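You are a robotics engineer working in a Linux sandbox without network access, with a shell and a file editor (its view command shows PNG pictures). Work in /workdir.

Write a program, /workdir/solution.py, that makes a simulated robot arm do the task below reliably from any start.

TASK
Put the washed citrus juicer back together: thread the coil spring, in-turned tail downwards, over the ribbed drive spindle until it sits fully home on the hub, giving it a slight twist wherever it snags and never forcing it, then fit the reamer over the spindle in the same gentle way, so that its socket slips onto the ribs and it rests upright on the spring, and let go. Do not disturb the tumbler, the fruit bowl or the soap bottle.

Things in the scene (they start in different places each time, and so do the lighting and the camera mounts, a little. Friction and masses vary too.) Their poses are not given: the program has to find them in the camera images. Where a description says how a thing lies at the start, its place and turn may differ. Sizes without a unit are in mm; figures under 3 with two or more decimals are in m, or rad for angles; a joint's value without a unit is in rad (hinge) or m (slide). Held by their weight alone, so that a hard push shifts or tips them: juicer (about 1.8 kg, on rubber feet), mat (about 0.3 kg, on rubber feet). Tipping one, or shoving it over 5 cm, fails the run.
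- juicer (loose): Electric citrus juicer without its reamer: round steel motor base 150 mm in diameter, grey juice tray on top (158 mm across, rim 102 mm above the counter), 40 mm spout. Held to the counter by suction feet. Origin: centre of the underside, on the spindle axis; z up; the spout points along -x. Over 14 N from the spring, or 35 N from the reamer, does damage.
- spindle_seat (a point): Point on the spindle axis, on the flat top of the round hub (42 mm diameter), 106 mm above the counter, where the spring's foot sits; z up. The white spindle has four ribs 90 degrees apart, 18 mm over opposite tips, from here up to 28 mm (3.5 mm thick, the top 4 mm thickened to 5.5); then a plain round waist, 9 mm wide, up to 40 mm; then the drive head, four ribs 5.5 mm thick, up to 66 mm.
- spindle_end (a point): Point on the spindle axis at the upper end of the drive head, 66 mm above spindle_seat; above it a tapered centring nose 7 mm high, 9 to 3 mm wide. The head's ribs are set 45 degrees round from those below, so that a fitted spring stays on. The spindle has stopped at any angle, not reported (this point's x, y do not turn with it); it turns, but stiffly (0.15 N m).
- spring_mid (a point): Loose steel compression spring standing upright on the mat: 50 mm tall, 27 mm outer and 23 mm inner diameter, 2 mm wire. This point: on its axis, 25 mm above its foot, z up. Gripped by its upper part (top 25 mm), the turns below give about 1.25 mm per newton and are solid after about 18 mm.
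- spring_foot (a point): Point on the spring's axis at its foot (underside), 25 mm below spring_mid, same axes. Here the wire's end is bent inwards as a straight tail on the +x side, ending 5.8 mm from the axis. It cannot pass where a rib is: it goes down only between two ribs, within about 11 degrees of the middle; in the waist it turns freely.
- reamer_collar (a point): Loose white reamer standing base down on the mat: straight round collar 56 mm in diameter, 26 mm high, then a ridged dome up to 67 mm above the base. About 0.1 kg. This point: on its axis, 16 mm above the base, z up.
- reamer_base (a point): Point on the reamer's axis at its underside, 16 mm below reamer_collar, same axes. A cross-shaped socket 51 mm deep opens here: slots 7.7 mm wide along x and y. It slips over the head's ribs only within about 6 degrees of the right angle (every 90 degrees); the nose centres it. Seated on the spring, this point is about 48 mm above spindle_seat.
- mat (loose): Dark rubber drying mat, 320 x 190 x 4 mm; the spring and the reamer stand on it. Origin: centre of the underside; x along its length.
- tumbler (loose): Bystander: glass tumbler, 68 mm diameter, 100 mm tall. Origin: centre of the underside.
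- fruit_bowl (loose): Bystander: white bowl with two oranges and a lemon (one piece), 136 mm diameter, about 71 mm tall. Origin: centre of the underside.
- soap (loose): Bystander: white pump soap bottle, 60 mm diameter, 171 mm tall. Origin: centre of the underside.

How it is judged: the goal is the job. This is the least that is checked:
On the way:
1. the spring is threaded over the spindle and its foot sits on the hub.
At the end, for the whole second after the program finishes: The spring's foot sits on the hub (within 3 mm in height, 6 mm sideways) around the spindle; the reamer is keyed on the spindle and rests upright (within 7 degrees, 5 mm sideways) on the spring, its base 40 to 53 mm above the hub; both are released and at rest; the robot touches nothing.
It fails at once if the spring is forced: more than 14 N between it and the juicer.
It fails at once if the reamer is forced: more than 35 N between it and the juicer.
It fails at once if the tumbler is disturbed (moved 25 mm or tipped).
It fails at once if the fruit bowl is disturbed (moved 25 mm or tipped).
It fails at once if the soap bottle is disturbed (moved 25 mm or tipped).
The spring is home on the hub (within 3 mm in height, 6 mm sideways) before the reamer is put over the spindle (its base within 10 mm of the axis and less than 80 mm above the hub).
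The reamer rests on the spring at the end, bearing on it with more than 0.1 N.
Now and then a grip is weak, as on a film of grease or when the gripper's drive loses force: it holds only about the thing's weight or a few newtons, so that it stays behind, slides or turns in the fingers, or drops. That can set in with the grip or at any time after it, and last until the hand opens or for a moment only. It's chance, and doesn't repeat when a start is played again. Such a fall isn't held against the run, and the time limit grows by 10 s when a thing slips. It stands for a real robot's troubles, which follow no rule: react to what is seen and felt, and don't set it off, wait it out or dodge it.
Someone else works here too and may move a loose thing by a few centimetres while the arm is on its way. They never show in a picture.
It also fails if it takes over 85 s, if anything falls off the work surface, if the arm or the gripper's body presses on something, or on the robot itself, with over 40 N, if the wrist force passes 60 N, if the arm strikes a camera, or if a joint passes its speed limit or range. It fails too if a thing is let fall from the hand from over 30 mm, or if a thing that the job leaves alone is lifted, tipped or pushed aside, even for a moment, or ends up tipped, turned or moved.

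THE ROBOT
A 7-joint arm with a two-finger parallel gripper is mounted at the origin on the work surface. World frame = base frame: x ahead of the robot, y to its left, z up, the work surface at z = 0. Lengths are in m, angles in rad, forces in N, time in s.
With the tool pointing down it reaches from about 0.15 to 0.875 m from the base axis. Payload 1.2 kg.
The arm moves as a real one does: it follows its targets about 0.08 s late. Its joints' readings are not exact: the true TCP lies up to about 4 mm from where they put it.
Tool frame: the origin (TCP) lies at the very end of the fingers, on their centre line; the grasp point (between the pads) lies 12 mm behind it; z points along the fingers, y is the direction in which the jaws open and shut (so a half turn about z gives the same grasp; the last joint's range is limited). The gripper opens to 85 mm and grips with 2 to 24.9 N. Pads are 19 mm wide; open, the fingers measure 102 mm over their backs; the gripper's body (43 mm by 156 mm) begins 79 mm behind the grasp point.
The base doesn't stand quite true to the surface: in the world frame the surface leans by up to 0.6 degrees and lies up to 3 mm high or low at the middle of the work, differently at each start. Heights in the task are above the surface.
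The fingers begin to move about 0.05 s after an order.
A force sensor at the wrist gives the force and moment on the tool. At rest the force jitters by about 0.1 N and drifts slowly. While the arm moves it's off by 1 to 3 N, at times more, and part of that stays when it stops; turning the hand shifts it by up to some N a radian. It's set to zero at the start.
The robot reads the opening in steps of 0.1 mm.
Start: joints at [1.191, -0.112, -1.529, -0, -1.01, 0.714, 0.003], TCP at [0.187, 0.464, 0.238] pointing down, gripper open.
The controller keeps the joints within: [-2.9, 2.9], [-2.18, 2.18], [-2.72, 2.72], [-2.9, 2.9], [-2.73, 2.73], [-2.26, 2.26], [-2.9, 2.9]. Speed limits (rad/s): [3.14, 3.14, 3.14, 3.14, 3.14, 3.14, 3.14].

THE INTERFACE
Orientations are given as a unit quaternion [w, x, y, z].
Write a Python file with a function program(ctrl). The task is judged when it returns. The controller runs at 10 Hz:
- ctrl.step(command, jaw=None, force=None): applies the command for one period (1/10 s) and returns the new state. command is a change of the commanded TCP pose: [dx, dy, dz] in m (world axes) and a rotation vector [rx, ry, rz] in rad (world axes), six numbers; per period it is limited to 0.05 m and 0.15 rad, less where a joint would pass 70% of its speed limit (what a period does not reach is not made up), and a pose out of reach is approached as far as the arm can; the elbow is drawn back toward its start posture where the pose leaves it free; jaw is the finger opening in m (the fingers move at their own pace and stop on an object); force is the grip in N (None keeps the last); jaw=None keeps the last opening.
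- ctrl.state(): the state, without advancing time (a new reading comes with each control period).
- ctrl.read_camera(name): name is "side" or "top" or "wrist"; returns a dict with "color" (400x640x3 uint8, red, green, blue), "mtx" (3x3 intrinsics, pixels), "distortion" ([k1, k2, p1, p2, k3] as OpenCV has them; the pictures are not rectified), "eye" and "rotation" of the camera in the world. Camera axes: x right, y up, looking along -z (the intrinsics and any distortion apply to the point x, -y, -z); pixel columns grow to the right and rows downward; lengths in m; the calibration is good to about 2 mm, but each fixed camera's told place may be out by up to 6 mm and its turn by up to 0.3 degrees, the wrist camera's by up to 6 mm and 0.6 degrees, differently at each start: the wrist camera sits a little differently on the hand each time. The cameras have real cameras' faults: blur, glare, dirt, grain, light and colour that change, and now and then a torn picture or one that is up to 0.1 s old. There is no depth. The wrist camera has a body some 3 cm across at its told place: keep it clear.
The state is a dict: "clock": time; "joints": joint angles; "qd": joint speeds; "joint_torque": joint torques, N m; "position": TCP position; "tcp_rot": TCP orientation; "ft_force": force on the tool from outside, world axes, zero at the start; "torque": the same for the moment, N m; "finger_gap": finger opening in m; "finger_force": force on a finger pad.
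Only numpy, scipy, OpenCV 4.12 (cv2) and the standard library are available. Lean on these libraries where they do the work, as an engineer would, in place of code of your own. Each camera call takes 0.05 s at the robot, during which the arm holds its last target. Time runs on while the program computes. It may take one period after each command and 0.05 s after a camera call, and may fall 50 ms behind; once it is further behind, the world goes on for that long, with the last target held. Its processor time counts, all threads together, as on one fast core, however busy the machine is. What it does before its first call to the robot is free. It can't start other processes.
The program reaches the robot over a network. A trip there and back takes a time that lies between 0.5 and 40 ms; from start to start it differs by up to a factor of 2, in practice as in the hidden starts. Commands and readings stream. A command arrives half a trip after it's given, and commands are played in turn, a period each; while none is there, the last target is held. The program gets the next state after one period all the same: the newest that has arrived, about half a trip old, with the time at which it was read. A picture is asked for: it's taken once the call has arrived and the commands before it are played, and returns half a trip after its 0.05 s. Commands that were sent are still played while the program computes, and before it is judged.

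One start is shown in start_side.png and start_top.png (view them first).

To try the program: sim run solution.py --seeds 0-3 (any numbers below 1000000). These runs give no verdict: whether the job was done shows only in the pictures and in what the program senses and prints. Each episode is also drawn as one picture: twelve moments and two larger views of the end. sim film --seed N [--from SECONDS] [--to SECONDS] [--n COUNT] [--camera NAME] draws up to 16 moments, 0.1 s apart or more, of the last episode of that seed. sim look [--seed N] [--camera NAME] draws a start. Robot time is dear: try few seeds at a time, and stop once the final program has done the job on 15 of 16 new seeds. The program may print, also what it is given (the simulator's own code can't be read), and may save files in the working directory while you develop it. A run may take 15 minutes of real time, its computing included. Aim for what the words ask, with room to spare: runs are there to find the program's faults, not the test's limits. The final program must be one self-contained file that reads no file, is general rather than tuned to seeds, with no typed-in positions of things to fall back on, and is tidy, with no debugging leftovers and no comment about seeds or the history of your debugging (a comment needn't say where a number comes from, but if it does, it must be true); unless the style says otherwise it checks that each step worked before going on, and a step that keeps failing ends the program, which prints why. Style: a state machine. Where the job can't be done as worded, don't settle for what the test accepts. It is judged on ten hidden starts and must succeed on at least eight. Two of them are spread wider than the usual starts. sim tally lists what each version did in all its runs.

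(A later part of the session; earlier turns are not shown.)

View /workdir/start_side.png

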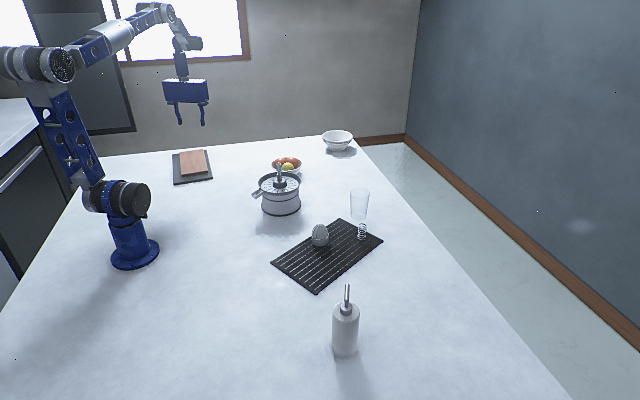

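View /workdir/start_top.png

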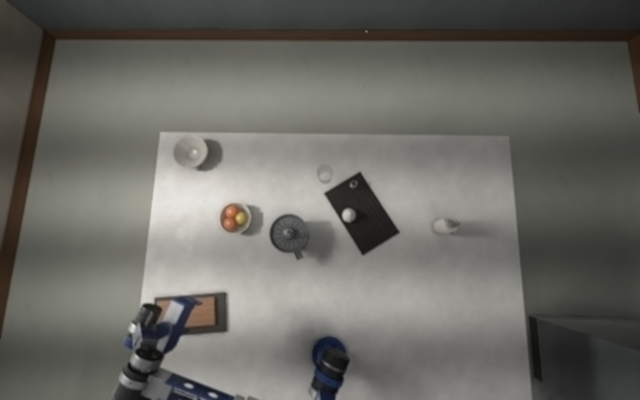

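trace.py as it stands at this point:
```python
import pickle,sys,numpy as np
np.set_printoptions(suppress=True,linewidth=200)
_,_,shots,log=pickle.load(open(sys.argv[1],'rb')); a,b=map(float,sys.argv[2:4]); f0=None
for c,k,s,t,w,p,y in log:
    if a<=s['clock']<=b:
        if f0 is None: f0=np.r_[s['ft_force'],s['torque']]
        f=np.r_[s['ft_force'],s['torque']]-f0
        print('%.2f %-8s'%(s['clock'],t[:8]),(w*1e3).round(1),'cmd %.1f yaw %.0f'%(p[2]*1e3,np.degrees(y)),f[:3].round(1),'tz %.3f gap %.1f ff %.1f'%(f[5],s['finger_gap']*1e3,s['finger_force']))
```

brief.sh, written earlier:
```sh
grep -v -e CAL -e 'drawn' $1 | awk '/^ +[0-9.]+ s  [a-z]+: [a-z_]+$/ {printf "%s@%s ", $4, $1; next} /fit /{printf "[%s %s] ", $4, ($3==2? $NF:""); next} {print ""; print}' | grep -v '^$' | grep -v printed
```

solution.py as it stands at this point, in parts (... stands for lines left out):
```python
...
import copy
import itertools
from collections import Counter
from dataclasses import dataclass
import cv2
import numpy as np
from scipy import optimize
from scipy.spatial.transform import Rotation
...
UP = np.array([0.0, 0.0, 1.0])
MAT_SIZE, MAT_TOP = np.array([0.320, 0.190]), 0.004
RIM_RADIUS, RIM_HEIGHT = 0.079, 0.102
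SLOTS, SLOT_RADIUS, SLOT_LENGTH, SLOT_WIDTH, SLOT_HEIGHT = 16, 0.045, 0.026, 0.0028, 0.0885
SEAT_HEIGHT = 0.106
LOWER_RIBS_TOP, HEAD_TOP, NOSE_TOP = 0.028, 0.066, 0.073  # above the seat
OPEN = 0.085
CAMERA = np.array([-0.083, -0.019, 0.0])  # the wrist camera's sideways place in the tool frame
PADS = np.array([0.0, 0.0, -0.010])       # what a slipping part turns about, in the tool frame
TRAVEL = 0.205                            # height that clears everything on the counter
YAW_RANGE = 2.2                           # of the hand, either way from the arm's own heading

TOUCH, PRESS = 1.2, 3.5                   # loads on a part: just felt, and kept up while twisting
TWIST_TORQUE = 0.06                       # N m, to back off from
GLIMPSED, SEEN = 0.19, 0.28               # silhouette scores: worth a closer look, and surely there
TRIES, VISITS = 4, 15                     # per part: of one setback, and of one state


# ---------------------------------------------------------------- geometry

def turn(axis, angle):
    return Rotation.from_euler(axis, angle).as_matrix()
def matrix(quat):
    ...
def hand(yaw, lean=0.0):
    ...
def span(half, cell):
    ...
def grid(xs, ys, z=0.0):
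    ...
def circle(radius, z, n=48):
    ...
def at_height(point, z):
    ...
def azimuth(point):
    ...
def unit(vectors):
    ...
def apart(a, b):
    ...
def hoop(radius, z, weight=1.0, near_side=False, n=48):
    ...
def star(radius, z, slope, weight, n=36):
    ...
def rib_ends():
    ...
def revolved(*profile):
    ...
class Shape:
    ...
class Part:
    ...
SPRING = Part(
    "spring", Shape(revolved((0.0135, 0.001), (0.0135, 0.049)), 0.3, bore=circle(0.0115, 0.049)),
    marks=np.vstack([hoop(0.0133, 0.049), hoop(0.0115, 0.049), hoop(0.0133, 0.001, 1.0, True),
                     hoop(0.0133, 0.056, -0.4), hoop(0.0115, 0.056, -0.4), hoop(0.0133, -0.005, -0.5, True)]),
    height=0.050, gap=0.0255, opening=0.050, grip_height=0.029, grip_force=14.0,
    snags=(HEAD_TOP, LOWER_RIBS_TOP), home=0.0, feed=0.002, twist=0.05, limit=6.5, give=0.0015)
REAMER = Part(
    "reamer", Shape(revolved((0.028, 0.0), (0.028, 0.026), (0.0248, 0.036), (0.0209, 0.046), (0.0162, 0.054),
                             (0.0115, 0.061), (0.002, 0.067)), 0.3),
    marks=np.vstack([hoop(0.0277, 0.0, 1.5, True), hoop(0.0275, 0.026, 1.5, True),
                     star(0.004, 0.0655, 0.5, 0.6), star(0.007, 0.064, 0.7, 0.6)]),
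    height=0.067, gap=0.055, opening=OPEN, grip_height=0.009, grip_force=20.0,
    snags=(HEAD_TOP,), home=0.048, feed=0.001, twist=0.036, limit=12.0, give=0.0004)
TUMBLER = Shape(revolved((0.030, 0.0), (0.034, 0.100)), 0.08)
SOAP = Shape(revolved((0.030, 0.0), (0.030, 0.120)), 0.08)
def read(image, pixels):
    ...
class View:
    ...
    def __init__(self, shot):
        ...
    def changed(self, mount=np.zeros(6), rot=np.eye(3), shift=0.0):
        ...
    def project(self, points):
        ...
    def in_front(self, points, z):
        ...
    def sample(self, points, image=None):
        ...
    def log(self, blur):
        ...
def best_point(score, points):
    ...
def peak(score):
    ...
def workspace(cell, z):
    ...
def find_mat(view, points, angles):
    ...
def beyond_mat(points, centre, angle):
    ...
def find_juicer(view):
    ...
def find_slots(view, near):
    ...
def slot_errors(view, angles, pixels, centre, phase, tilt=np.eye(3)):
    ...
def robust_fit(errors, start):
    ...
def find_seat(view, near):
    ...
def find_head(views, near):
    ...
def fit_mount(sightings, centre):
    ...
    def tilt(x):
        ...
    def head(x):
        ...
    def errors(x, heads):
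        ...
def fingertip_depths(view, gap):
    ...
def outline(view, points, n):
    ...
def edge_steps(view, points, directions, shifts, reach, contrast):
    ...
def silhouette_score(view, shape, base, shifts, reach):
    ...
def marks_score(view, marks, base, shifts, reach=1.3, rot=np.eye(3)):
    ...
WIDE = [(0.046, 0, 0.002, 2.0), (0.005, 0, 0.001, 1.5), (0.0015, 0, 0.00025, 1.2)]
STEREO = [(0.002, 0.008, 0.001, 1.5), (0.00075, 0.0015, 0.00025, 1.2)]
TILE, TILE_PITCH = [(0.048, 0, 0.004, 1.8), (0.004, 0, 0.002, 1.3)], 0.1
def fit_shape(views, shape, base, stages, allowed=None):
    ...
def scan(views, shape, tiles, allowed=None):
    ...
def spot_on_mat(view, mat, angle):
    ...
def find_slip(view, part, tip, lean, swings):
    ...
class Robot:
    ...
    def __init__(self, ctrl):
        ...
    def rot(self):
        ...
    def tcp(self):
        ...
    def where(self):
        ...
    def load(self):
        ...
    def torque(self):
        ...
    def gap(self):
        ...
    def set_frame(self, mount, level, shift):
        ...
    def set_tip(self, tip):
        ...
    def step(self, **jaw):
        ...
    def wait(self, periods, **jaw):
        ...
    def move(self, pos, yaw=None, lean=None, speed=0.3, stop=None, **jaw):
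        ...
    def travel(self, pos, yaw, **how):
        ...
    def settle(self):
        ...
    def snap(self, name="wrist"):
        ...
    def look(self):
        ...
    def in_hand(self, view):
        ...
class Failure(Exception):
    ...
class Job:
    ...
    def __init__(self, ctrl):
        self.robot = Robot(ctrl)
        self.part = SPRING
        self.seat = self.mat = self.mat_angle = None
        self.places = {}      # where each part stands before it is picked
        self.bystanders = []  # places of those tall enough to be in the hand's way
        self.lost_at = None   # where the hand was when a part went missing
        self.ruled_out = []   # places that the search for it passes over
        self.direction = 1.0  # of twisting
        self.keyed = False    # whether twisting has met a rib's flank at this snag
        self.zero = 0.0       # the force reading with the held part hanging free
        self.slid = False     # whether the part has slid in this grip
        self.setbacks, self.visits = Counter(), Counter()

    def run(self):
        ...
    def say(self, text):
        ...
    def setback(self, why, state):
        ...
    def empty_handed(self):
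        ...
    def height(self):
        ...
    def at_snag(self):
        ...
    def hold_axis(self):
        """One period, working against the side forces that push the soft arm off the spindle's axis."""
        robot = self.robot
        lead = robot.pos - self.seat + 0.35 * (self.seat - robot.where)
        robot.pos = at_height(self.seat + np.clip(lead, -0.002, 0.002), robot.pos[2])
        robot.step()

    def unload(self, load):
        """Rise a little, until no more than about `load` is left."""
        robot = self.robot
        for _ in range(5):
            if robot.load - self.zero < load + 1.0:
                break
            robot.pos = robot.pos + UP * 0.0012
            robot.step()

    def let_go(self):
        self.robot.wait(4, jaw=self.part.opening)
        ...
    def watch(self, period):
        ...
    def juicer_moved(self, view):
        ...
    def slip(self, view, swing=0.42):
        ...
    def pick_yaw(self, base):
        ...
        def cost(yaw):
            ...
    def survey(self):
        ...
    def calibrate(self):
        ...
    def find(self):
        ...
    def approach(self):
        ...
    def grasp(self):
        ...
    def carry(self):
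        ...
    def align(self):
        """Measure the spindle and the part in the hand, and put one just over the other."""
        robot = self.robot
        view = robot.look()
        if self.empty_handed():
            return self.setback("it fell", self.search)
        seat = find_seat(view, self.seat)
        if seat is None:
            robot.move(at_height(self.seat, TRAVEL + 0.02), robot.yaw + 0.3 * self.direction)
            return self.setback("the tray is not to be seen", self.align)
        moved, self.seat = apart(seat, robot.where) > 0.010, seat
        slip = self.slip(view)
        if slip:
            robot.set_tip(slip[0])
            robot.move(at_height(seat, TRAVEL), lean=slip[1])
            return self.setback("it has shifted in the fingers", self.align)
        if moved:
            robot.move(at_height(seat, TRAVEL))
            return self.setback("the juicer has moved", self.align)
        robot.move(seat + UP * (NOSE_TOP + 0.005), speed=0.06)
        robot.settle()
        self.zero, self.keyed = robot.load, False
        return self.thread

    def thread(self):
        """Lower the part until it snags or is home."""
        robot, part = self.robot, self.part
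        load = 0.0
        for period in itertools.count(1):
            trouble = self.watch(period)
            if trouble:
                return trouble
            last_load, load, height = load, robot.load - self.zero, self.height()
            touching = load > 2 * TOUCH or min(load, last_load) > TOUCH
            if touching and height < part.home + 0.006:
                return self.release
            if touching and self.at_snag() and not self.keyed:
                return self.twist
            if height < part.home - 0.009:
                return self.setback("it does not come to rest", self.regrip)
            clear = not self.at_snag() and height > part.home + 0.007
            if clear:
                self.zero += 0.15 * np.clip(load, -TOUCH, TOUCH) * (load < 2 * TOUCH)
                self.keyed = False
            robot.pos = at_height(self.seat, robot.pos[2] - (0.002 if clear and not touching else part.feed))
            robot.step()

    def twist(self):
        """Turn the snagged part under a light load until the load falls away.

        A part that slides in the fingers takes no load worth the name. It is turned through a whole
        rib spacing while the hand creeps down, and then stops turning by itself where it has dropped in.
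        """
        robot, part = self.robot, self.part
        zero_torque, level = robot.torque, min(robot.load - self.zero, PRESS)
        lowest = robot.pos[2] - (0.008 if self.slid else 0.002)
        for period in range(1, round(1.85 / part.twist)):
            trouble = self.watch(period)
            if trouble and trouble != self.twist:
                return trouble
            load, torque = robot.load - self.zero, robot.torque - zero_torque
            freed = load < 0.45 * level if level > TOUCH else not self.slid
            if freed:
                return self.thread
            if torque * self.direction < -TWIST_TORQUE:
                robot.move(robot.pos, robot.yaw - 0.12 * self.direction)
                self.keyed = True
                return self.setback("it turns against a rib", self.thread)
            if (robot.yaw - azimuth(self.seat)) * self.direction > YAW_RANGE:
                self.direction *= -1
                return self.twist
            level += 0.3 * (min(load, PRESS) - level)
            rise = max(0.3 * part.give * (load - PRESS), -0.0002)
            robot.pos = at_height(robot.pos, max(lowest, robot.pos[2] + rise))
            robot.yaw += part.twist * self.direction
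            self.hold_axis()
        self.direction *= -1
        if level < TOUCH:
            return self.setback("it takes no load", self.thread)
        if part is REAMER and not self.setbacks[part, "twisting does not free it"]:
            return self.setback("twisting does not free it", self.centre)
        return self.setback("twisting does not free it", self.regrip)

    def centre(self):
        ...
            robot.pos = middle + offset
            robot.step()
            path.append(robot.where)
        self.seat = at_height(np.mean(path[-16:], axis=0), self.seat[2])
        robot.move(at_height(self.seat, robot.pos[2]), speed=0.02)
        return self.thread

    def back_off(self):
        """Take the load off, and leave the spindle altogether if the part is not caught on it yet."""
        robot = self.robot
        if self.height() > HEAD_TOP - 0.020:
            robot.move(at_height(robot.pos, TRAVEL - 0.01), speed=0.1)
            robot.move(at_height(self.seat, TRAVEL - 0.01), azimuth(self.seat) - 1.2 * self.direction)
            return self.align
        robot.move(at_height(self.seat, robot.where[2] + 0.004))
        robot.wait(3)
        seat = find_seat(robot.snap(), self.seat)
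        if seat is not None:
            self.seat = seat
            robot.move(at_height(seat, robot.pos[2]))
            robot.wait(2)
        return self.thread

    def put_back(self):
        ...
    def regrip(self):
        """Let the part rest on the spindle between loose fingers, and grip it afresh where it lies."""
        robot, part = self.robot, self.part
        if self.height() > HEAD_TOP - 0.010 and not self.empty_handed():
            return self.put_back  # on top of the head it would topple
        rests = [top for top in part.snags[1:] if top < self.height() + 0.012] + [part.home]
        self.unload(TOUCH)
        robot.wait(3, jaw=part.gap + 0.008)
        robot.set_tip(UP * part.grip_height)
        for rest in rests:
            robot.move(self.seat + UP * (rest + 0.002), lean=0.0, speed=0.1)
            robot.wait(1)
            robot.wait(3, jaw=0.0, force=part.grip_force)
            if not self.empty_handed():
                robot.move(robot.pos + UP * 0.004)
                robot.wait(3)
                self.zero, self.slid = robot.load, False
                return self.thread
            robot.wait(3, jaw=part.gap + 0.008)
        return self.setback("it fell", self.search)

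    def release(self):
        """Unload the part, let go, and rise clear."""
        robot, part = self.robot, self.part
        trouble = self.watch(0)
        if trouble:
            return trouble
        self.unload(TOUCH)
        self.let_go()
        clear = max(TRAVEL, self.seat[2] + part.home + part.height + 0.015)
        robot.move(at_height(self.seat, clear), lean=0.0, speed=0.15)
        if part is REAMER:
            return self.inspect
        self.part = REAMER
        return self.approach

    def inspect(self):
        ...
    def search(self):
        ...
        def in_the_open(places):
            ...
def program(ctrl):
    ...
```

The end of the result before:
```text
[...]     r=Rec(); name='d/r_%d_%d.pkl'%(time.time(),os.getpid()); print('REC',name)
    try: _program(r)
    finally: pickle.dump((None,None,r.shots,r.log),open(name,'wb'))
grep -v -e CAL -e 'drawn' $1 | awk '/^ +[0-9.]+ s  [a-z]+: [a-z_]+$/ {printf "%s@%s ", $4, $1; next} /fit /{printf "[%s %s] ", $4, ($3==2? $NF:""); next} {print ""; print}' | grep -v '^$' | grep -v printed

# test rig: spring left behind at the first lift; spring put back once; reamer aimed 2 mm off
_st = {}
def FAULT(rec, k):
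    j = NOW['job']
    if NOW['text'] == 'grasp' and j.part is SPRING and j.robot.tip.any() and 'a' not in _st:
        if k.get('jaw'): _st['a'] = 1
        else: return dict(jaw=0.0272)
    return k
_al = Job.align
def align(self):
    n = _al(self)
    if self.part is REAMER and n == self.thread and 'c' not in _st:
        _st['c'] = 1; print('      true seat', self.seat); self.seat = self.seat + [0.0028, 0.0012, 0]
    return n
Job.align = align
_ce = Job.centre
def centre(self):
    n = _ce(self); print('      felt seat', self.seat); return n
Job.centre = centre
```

```bash
cd /workdir && python3 - <<'E'
s=open('solution.py').read()
a=s.index('        if part is REAMER and not self.setbacks[part, "twisting does not free it"]:')
b=s.index('    def back_off(self):')
s=s[:a]+'''        why = "twisting does not free it"
        return self.setback(why, self.regrip if self.setbacks[part, why] else self.back_off)

'''+s[b:]
s=s.replace('''    def unload(self, load):
        """Rise a little, until no more than about `load` is left."""
        robot = self.robot
        for _ in range(5):
            if robot.load - self.zero < load + 1.0:
''','''    def unload(self):
        """Rise a little, until the held part only just bears on what is under it."""
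        robot = self.robot
        for _ in range(5):
            if robot.load - self.zero < TOUCH + 1.0:
''').replace('self.unload(TOUCH)','self.unload()')
open('solution.py','w').write(s)
E
sed -n 762,770p solution.py; awk 'length>120' solution.py; python3 -m pyflakes solution.py 2>&1 | head
cat > fC.py <<'E'
# test rig: reamer aimed 3 mm off once
_st = {}
_al = Job.align
def align(self):
    n = _al(self)
    if self.part is REAMER and n == self.thread and 'c' not in _st:
        _st['c'] = 1; print('      true seat', self.seat); self.seat = self.seat + [0.0028, 0.0012, 0]
    return n
Job.align = align
E
cat solution.py rec.py fC.py > dev.py; sim run dev.py --seeds 12-13 > out.txt; bash brief.sh out.txt
```

```text
            self.places[part] = seen
            return self.setback("it has moved", self.approach)
        robot.wait(4, jaw=0.0, force=part.grip_force)
        if self.empty_handed():
            robot.wait(4, jaw=part.opening)
            return self.setback("the fingers missed it", self.approach)
        robot.set_tip(robot.rot.T @ (base - robot.tcp) * [1, 0, 1])
        shifted = self.slip(robot.snap(), swing=0.0)
        if shifted:
seed 12: ran (62.26 s, 2.82 s of it while the program computed)
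  peaks (forces smoothed over 0.04 s; joint_speed as a share of its limit): {'wrist_N': 7.63, 'joint_speed': 0.47}
    REC d/r_1799218200_14610.pkl
survey@0.0 calibrate@0.0 find@11.1 [0.63 ] [0.73 ] approach@14.8 [0.76 ] [0.64 ] [0.71 ]] grasp@18.5 [0.56 ] carry@20.8 align@24.9 thread@26.1 twist@29.4 thread@30.4 release@32.0 approach@33.7 [0.7 ] [0.56 ] [0.64 ]] grasp@39.5 [0.56 ] carry@42.3 align@46.2 
          true seat [ 0.56976867 -0.20734316  0.1060821 ]
thread@47.5 twist@48.1 thread@50.9 twist@51.6 thread@56.8 release@59.0 inspect@60.6 
     60.9 s  reamer: the juicer is together
seed 13: stopped at 77.06 s: the program stopped with an error, or used up its computing time (77.06 s, 2.43 s of it while the program computed)
  peaks (forces smoothed over 0.04 s; joint_speed as a share of its limit): {'wrist_N': 12.97, 'joint_speed': 0.46}; upsets: ['juicer was moved 32 mm at 5.5 s']
    Traceback (most recent call last):
      File "/workdir/dev.py", line 1021, in program
        finally: pickle.dump((None,None,r.shots,r.log),open(name,'wb'))
                 ~~~~~~~~~~~^^^^^^^^^^^^^^^^^^^^^^^^^^^^^^^^^^^^^^^^^^^
    OSError: [Errno 27] File too large
    REC d/r_1799218200_14611.pkl
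survey@0.0 calibrate@0.0 find@10.6 [0.61 ] [0.73 ] approach@13.2 [0.79 ] [0.51 ] [0.61 4.5]] grasp@17.4 [0.41 ] carry@19.7 align@23.2 thread@24.5 twist@25.6 thread@26.5 release@30.3 approach@32.1 [0.72 ] [0.54 ] [0.64 ]] grasp@36.8 [0.46 ] carry@39.7 align@42.8 
          true seat [ 0.4730165  -0.28161432  0.10596385]
thread@44.1 twist@45.2 thread@47.5 twist@48.1 thread@51.5 twist@51.7 thread@55.2 twist@55.6 twist@57.3 thread@59.7 twist@60.3 thread@63.3 twist@63.5 
     66.3 s  reamer: it turns against a rib
thread@66.3 
     67.1 s  reamer: it jams
back_off@67.1 align@69.1 thread@70.4 twist@71.5 thread@73.4 release@75.4 inspect@76.7 
     77.0 s  reamer: the juicer is together
2 run
```

```bash
cd /workdir && python3 trace.py d/r_1799218200_14610.pkl 47.5 60; du -sh d; df -h . | tail -1
```

```text
47.58 thread   [-2.8 -1.1 77.6] cmd 76.0 yaw -89 [0. 0. 0.] tz 0.000 gap 56.0 ff 20.0
47.67 thread   [-1.9 -0.5 75. ] cmd 74.0 yaw -89 [ 0.5  0.2 -0.6] tz -0.000 gap 56.0 ff 20.0
47.77 thread   [ 0.3 -0.6 74. ] cmd 72.0 yaw -89 [ 0.7  0.1 -0.4] tz 0.010 gap 56.0 ff 20.0
47.94 thread   [ 0.5 -0.9 72. ] cmd 70.0 yaw -89 [ 0.4  0.3 -1. ] tz 0.006 gap 56.0 ff 20.0
48.04 thread   [ 0.2 -1.1 70.3] cmd 69.0 yaw -89 [ 0.3  0.2 -0.7] tz 0.004 gap 56.0 ff 20.0
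48.14 thread   [ 0.2 -1.3 70. ] cmd 68.0 yaw -89 [ 0.4 -0.4  2.2] tz -0.004 gap 56.0 ff 20.0
48.24 twist    [ 0.2 -1.2 69.9] cmd 67.9 yaw -87 [ 0.1 -0.6  3.9] tz -0.002 gap 56.0 ff 20.0
48.34 twist    [ 0.2 -1.1 69.8] cmd 68.0 yaw -85 [ 0.3 -0.3  4.3] tz 0.002 gap 56.0 ff 20.0
48.44 twist    [ 0.1 -1.  69.8] cmd 68.2 yaw -83 [ 1.  -0.5  5.6] tz -0.012 gap 56.0 ff 20.0
48.61 twist    [ 0.1 -0.9 69.8] cmd 68.6 yaw -80 [-0.2  0.2  5.4] tz -0.014 gap 56.0 ff 20.0
48.71 twist    [ 0.1 -0.8 69.8] cmd 68.9 yaw -78 [ 0.3 -0.   5.4] tz -0.017 gap 56.0 ff 20.0
48.81 twist    [ 0.  -0.8 69.8] cmd 69.2 yaw -76 [ 0.6 -0.4  5.6] tz -0.005 gap 56.0 ff 20.0
48.91 twist    [ 0.  -0.7 69.8] cmd 69.5 yaw -74 [-0.3  0.3  5.1] tz 0.001 gap 56.0 ff 20.0
49.07 twist    [ 0.  -0.6 69.8] cmd 69.8 yaw -72 [-0.2  0.2  4.8] tz -0.007 gap 56.0 ff 20.0
49.17 twist    [-0.  -0.5 69.8] cmd 70.0 yaw -70 [ 0.5 -0.2  4.9] tz -0.006 gap 56.0 ff 20.0
49.27 twist    [-0.1 -0.4 69.8] cmd 70.3 yaw -68 [ 0.9 -0.5  5.3] tz -0.009 gap 56.0 ff 20.0
49.37 twist    [-0.1 -0.2 69.8] cmd 70.6 yaw -66 [0.6 0.4 5. ] tz -0.007 gap 56.0 ff 20.0
49.53 twist    [-0.1 -0.1 69.8] cmd 70.8 yaw -64 [-0.4 -0.1  4.7] tz -0.002 gap 56.0 ff 20.0
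49.63 twist    [-0.1 -0.  69.8] cmd 71.1 yaw -62 [ 0.1 -0.3  5.5] tz -0.015 gap 56.0 ff 20.0
49.73 twist    [-0.1  0.1 69.8] cmd 71.4 yaw -60 [-0.5  0.   5.5] tz -0.005 gap 56.0 ff 20.0
49.83 twist    [-0.1  0.2 69.8] cmd 71.7 yaw -58 [0.2 0.2 5. ] tz -0.001 gap 56.0 ff 20.0
49.99 twist    [-0.1  0.3 69.8] cmd 72.0 yaw -56 [-0.3 -0.2  5.8] tz 0.003 gap 56.0 ff 20.0
50.09 twist    [-0.1  0.4 69.8] cmd 72.3 yaw -54 [-0.2 -0.2  4.7] tz -0.006 gap 56.0 ff 20.0
50.19 twist    [-0.1  0.5 69.8] cmd 72.5 yaw -52 [ 0.4 -0.4  5.4] tz -0.011 gap 56.0 ff 20.0
50.29 twist    [-0.1  0.7 69.8] cmd 72.8 yaw -50 [ 0.9 -0.4  4.3] tz -0.001 gap 56.0 ff 20.0
50.46 twist    [-0.2  1.  69.9] cmd 73.0 yaw -47 [1.2 0.1 2.2] tz 0.006 gap 56.0 ff 20.0
50.56 twist    [-0.3  1.3 70. ] cmd 72.9 yaw -45 [ 0.7 -0.   1.4] tz 0.012 gap 56.0 ff 20.0
50.66 twist    [-0.2  1.5 70. ] cmd 72.8 yaw -43 [ 0.5 -0.2  1.3] tz 0.012 gap 56.0 ff 20.0
50.76 twist    [-0.3  1.6 70. ] cmd 72.6 yaw -41 [ 0.5 -0.6  0.6] tz 0.008 gap 56.0 ff 20.0
50.92 twist    [-0.5  1.5 70.2] cmd 72.4 yaw -39 [ 0.8  0.8 -0.8] tz 0.012 gap 56.0 ff 20.0
51.02 thread   [-0.7  1.2 70.4] cmd 71.4 yaw -39 [ 0.1  0.1 -0.7] tz 0.013 gap 56.0 ff 20.0
51.12 thread   [-0.7  1.2 70.4] cmd 70.4 yaw -39 [ 0.4  0.2 -0.9] tz 0.016 gap 56.0 ff 20.0
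51.23 thread   [-0.7  1.  70.4] cmd 69.4 yaw -39 [-0.1  0.5 -0.7] tz 0.011 gap 56.0 ff 20.0
51.39 thread   [-0.7  0.6 70.4] cmd 68.4 yaw -39 [-0.   0.8 -0.7] tz -0.000 gap 56.0 ff 20.0
51.49 thread   [-0.4  0.4 70. ] cmd 67.4 yaw -39 [-0.8  1.   0.6] tz 0.003 gap 56.0 ff 20.0
51.59 thread   [-0.2  0.3 69.8] cmd 66.4 yaw -39 [-2.   1.5  4.3] tz 0.001 gap 56.0 ff 20.0
51.69 twist    [-0.1  0.3 69.7] cmd 66.6 yaw -37 [-2.2  1.1  6.8] tz -0.015 gap 56.0 ff 20.0
51.79 twist    [-0.   0.4 69.7] cmd 67.0 yaw -35 [-2.4  0.9  6.4] tz -0.012 gap 56.0 ff 20.0
51.89 twist    [-0.   0.5 69.7] cmd 67.5 yaw -33 [-1.9  1.2  6.8] tz -0.020 gap 56.0 ff 20.0
52.06 twist    [-0.   0.8 69.7] cmd 67.9 yaw -31 [-3.1  2.   6.7] tz -0.022 gap 56.0 ff 20.0
52.16 twist    [-0.1  1.  69.7] cmd 68.4 yaw -29 [-2.3  1.8  7.1] tz -0.014 gap 56.0 ff 20.0
52.26 twist    [-0.2  1.2 69.7] cmd 68.9 yaw -27 [-2.8  1.2  7.3] tz -0.018 gap 56.0 ff 20.0
52.36 twist    [-0.4  1.4 69.7] cmd 69.5 yaw -25 [-2.8  1.9  6.9] tz -0.017 gap 56.0 ff 20.0
52.52 twist    [-0.5  1.6 69.8] cmd 69.9 yaw -23 [-2.3  1.4  5.5] tz -0.011 gap 56.0 ff 20.0
52.62 twist    [-0.7  1.8 69.9] cmd 70.3 yaw -21 [-2.2  1.8  4.6] tz -0.011 gap 56.0 ff 20.0
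52.72 twist    [-0.8  1.6 69.9] cmd 70.5 yaw -19 [-1.9  1.1  4.7] tz -0.009 gap 56.0 ff 20.0
52.82 twist    [-0.8  1.5 69.9] cmd 70.7 yaw -17 [-2.4  1.5  4.7] tz -0.010 gap 56.0 ff 20.0
52.98 twist    [-0.8  1.2 70. ] cmd 70.9 yaw -14 [-3.1  2.   3.8] tz 0.002 gap 56.0 ff 20.0
53.08 twist    [-0.6  0.8 70. ] cmd 71.0 yaw -12 [-2.2  1.2  3.8] tz -0.005 gap 56.0 ff 20.0
53.18 twist    [-0.  -0.6 69.9] cmd 71.2 yaw -10 [-2.6  0.3  1.3] tz 0.003 gap 56.0 ff 20.0
53.28 twist    [ 1.3 -2.1 69.9] cmd 71.0 yaw -8 [-0.2  1.5  1.3] tz -0.003 gap 56.0 ff 20.0
53.45 twist    [ 1.6 -1.8 69.8] cmd 70.8 yaw -6 [-0.9  0.9  0.9] tz 0.023 gap 56.0 ff 20.0
53.55 twist    [ 1.8 -1.6 69.8] cmd 70.6 yaw -4 [-1.6  0.4  1.6] tz 0.007 gap 56.0 ff 20.0
53.65 twist    [ 1.9 -1.4 69.8] cmd 70.4 yaw -2 [-1.5  0.4  2.1] tz 0.010 gap 56.0 ff 20.0
53.75 twist    [ 2.  -1.2 69.9] cmd 70.4 yaw -0 [-0.7  1.1  0.8] tz 0.011 gap 56.0 ff 20.0
53.92 twist    [ 1.8 -1.  70. ] cmd 70.2 yaw 2 [-0.   0.8  0.5] tz 0.015 gap 56.0 ff 20.0
54.02 twist    [ 1.7 -0.8 70. ] cmd 70.0 yaw 4 [-0.3  0.1  0.9] tz 0.012 gap 56.0 ff 20.0
54.12 twist    [ 1.5 -0.7 70. ] cmd 69.8 yaw 6 [0.  0.2 0.8] tz 0.004 gap 56.0 ff 20.0
54.22 twist    [ 1.3 -0.5 70. ] cmd 69.6 yaw 8 [-0.2  0.3  0.4] tz 0.010 gap 56.0 ff 20.0
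54.38 twist    [ 1.  -0.4 70. ] cmd 69.4 yaw 10 [ 0.3 -0.   1.5] tz 0.009 gap 56.0 ff 20.0
54.48 twist    [ 0.6 -0.3 70. ] cmd 69.2 yaw 12 [0.  0.3 1.8] tz 0.009 gap 56.0 ff 20.0
54.58 twist    [ 0.4 -0.2 70. ] cmd 69.1 yaw 14 [ 0.9 -0.3  1.9] tz 0.014 gap 56.0 ff 20.0
54.68 twist    [ 0.3 -0.1 69.9] cmd 69.0 yaw 16 [ 0.3 -0.4  2.3] tz 0.015 gap 56.0 ff 20.0
54.84 twist    [-0.   0.  69.9] cmd 68.9 yaw 19 [ 0.4 -0.6  2.1] tz 0.022 gap 56.0 ff 20.0
54.94 twist    [-0.3  0.1 69.9] cmd 68.8 yaw 21 [0.  0.3 2.7] tz 0.013 gap 56.0 ff 20.0
55.04 twist    [-0.4  0.2 69.9] cmd 68.8 yaw 23 [ 0.3 -0.   2.4] tz 0.018 gap 56.0 ff 20.0
55.14 twist    [-0.6  0.3 69.9] cmd 68.7 yaw 25 [0.3 0.8 2.7] tz 0.014 gap 56.0 ff 20.0
55.31 twist    [-0.8  0.4 69.9] cmd 68.7 yaw 27 [0.  0.3 3. ] tz 0.008 gap 56.0 ff 20.0
55.41 twist    [-1.   0.4 69.9] cmd 68.7 yaw 29 [0.5 0.1 3. ] tz 0.012 gap 56.0 ff 20.0
55.51 twist    [-1.2  0.5 69.9] cmd 68.8 yaw 31 [0.9 0.2 2.9] tz 0.016 gap 56.0 ff 20.0
55.61 twist    [-1.4  0.5 69.8] cmd 68.8 yaw 33 [-0.3  0.3  2.8] tz 0.019 gap 56.0 ff 20.0
55.77 twist    [-1.6  0.6 69.7] cmd 68.8 yaw 35 [-0.1  0.1  4.2] tz 0.006 gap 56.0 ff 20.0
55.87 twist    [-1.5  0.8 69.6] cmd 68.9 yaw 37 [-0.1  0.   4.5] tz 0.009 gap 56.0 ff 20.0
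55.97 twist    [-1.6  0.8 69.6] cmd 69.1 yaw 39 [ 0.  -0.3  5.1] tz -0.004 gap 56.0 ff 20.0
56.07 twist    [-1.8  0.9 69.5] cmd 69.4 yaw 41 [0.3 0.2 5.1] tz 0.017 gap 56.0 ff 20.0
56.23 twist    [-1.8  0.9 69.5] cmd 69.7 yaw 43 [-1.   0.3  4.5] tz 0.002 gap 56.0 ff 20.0
56.33 twist    [-1.6  0.8 69.4] cmd 69.9 yaw 45 [-0.9  0.5  4.3] tz 0.012 gap 56.0 ff 20.0
56.43 twist    [-1.5  0.9 69.3] cmd 70.1 yaw 47 [-2.3  0.9  3.9] tz 0.003 gap 56.0 ff 20.0
56.53 twist    [-1.5  0.9 69.3] cmd 70.2 yaw 49 [-1.6  0.4  4.7] tz -0.004 gap 56.0 ff 20.0
56.70 twist    [-1.4  0.6 69.2] cmd 70.4 yaw 52 [-2.   0.   3.5] tz -0.001 gap 56.0 ff 20.0
56.80 twist    [-0.9 -0.3 68.7] cmd 70.5 yaw 54 [-1.1 -1.6 -1.1] tz 0.005 gap 56.0 ff 20.0
56.90 thread   [-0.8 -0.5 68.2] cmd 69.5 yaw 54 [-1.2 -0.4 -0.9] tz -0.043 gap 56.0 ff 20.0
57.00 thread   [-0.9 -0.4 67.4] cmd 68.5 yaw 54 [-1.7 -0.2 -0.3] tz 0.011 gap 56.0 ff 20.0
57.10 thread   [-0.9 -0.4 66.6] cmd 67.5 yaw 54 [-2.   0.4 -0. ] tz 0.007 gap 56.0 ff 20.0
57.27 thread   [-0.9 -0.4 66.2] cmd 66.5 yaw 54 [-2.5  0.1 -0.3] tz -0.004 gap 56.0 ff 20.0
57.37 thread   [-0.9 -0.4 65.9] cmd 65.5 yaw 54 [-2.5  0.1 -0.2] tz -0.005 gap 56.0 ff 20.0
57.47 thread   [-0.9 -0.4 65.1] cmd 64.5 yaw 54 [-2.4 -0.2 -0.2] tz -0.012 gap 56.0 ff 20.0
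57.57 thread   [-0.9 -0.5 64.2] cmd 63.5 yaw 54 [-2.7 -0.   0.3] tz -0.002 gap 56.0 ff 20.0
57.73 thread   [-0.9 -0.5 63.3] cmd 62.5 yaw 54 [-2.8 -0.   0.1] tz -0.010 gap 56.0 ff 20.0
57.83 thread   [-0.9 -0.5 62.6] cmd 61.5 yaw 54 [-3.2 -0.2  0.2] tz -0.016 gap 56.0 ff 20.0
57.93 thread   [-0.9 -0.5 61.8] cmd 60.5 yaw 54 [-3.2 -0.1 -0. ] tz -0.002 gap 56.0 ff 20.0
58.03 thread   [-0.9 -0.5 61. ] cmd 59.5 yaw 54 [-3.   0.3  0.1] tz -0.008 gap 56.0 ff 20.0
58.19 thread   [-0.8 -0.5 60.1] cmd 58.5 yaw 54 [-3.4 -0.1  0.6] tz -0.019 gap 56.0 ff 20.0
58.29 thread   [-0.8 -0.4 59.4] cmd 57.5 yaw 54 [-3.9 -0.1  0.5] tz -0.026 gap 56.0 ff 20.0
58.39 thread   [-0.8 -0.4 58.6] cmd 56.5 yaw 54 [-3.9 -0.3  0.9] tz -0.029 gap 56.0 ff 20.0
58.49 thread   [-0.8 -0.4 57.5] cmd 55.5 yaw 54 [-4.4 -0.   0.6] tz -0.034 gap 56.0 ff 20.0
58.66 thread   [-0.8 -0.4 55.8] cmd 54.5 yaw 54 [-4.8 -1.2  0.8] tz -0.036 gap 56.0 ff 20.0
58.76 thread   [-0.8 -0.4 54.6] cmd 53.5 yaw 54 [-5.3 -1.   0.6] tz -0.029 gap 56.0 ff 20.0
58.86 thread   [-0.8 -0.4 53.5] cmd 52.5 yaw 54 [-5.2 -1.   1.3] tz -0.031 gap 56.0 ff 20.0
58.96 thread   [-0.7 -0.4 52.7] cmd 51.5 yaw 54 [-5.5 -1.2  2. ] tz -0.039 gap 56.0 ff 20.0
59.18 release  [-0.7 -0.5 52.1] cmd 52.7 yaw 54 [-5.6 -0.8  2.5] tz -0.044 gap 56.0 ff 20.0
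59.28 release  [-0.7 -0.5 52.1] cmd 53.9 yaw 54 [-5.6 -1.1  2.5] tz -0.048 gap 56.0 ff 20.0
59.38 release  [-0.8 -0.5 52.1] cmd 55.1 yaw 54 [-5.1 -1.2  2. ] tz -0.039 gap 56.0 ff 20.0
59.48 release  [-0.8 -0.4 52.2] cmd 56.3 yaw 54 [-4.7 -1.4  1.3] tz -0.032 gap 56.0 ff 20.0
59.58 release  [-0.3  0.  52.5] cmd 56.3 yaw 54 [-3.3  0.7 -0.2] tz 0.009 gap 57.5 ff 0.8
59.68 release  [ 5.6  2.5 54.7] cmd 56.3 yaw 54 [ 0.1 -0.8 -0.4] tz 0.023 gap 68.0 ff 0.0
59.78 release  [ 4.1  5.2 55.4] cmd 56.3 yaw 54 [ 0.4  0.4 -0.8] tz 0.017 gap 80.4 ff 0.0
59.88 release  [ 2.9  4.4 55.5] cmd 56.3 yaw 54 [ 0.   1.  -0.6] tz 0.022 gap 84.2 ff 0.0
59.98 release  [ 1.9  2.1 65.2] cmd 69.0 yaw 54 [-0.9  0.2 -0.4] tz 0.022 gap 84.6 ff 0.0
879M	d
/dev/vda        252G  3.4G   78G   5% /
```

```bash
cd /workdir && rm -f d/r_*.pkl && python3 - <<'E'
s=open('solution.py').read()
def rep(a,b):
    global s
    assert s.count(a)==1,a
    s=s.replace(a,b)
rep('''TWIST_TORQUE = 0.06                       # N m, to back off from
''','''TWIST_TORQUE = 0.06                       # N m, to back off from
SWEEP = 1.85                              # a twist that surely passes a gap between the ribs
''')
rep('''        self.keyed = False    # whether''','''        self.swept = 0.0      # how far the part has been twisted that way at this snag
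        self.keyed = False    # whether''')
rep('''    def unload(self):''','''    def reverse(self):
        self.direction, self.swept = -self.direction, 0.0

    def unload(self):''')
rep('self.zero, self.keyed = robot.load, False\n        return self.thread','self.zero, self.swept, self.keyed = robot.load, 0.0, False\n        return self.thread')
rep('''                self.keyed = False
            robot.pos''','''                self.swept, self.keyed = 0.0, False
            robot.pos''')
rep('for period in range(1, round(1.85 / part.twist)):','for period in range(1, round((SWEEP - self.swept) / part.twist)):')
rep('''                self.direction *= -1
                return self.twist''','''                self.reverse()
                return self.twist''')
rep('''            robot.yaw += part.twist * self.direction
            self.hold_axis()
        self.direction *= -1
''','''            robot.yaw += part.twist * self.direction
            self.swept += part.twist
            self.hold_axis()
        self.reverse()
''')
rep('self.zero, self.slid = robot.load, False','self.zero, self.swept, self.slid = robot.load, 0.0, False')
open('solution.py','w').write(s)
E
cat > rec2.py <<'E'

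_sh = Robot.snap
E
sed -i "s/finally: pickle.dump((None,None,r.shots,r.log)/finally: pickle.dump((None,None,r.shots[:45],r.log)/" rec.py
cat solution.py rec.py fC.py > dev.py; sim run dev.py --seeds 13 > out.txt; bash brief.sh out.txt
```

```text
seed 13: ran (64.43 s, 1.78 s of it while the program computed)
  peaks (forces smoothed over 0.04 s; joint_speed as a share of its limit): {'wrist_N': 6.6, 'joint_speed': 0.46}; upsets: ['juicer was moved 32 mm at 5.0 s']
    REC d/r_1799218409_24103.pkl
survey@0.0 calibrate@0.0 find@10.1 [0.62 ] [0.71 ] approach@12.7 [0.8 ] [0.52 ] [0.62 3.8]] grasp@16.8 [0.39 ] carry@19.1 align@22.6 thread@23.8 twist@24.9 thread@25.9 release@29.7 approach@31.5 [0.74 ] [0.57 ] [0.67 7.8]] grasp@36.1 [0.54 ] carry@39.0 align@42.2 
          true seat [ 0.47299457 -0.28158992  0.10595945]
thread@43.4 twist@44.1 thread@47.6 twist@47.9 
          slip [0. 0. 7.] 0
          slip [0. 0. 7.] 0
     48.7 s  reamer: it slides in the fingers
thread@49.5 twist@50.0 
     50.8 s  reamer: twisting does not free it
back_off@50.8 align@52.0 thread@53.3 twist@54.8 thread@57.6 regrip@58.7 thread@60.2 release@61.1 inspect@62.8 
     63.1 s  reamer: the juicer is together
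1 run
```

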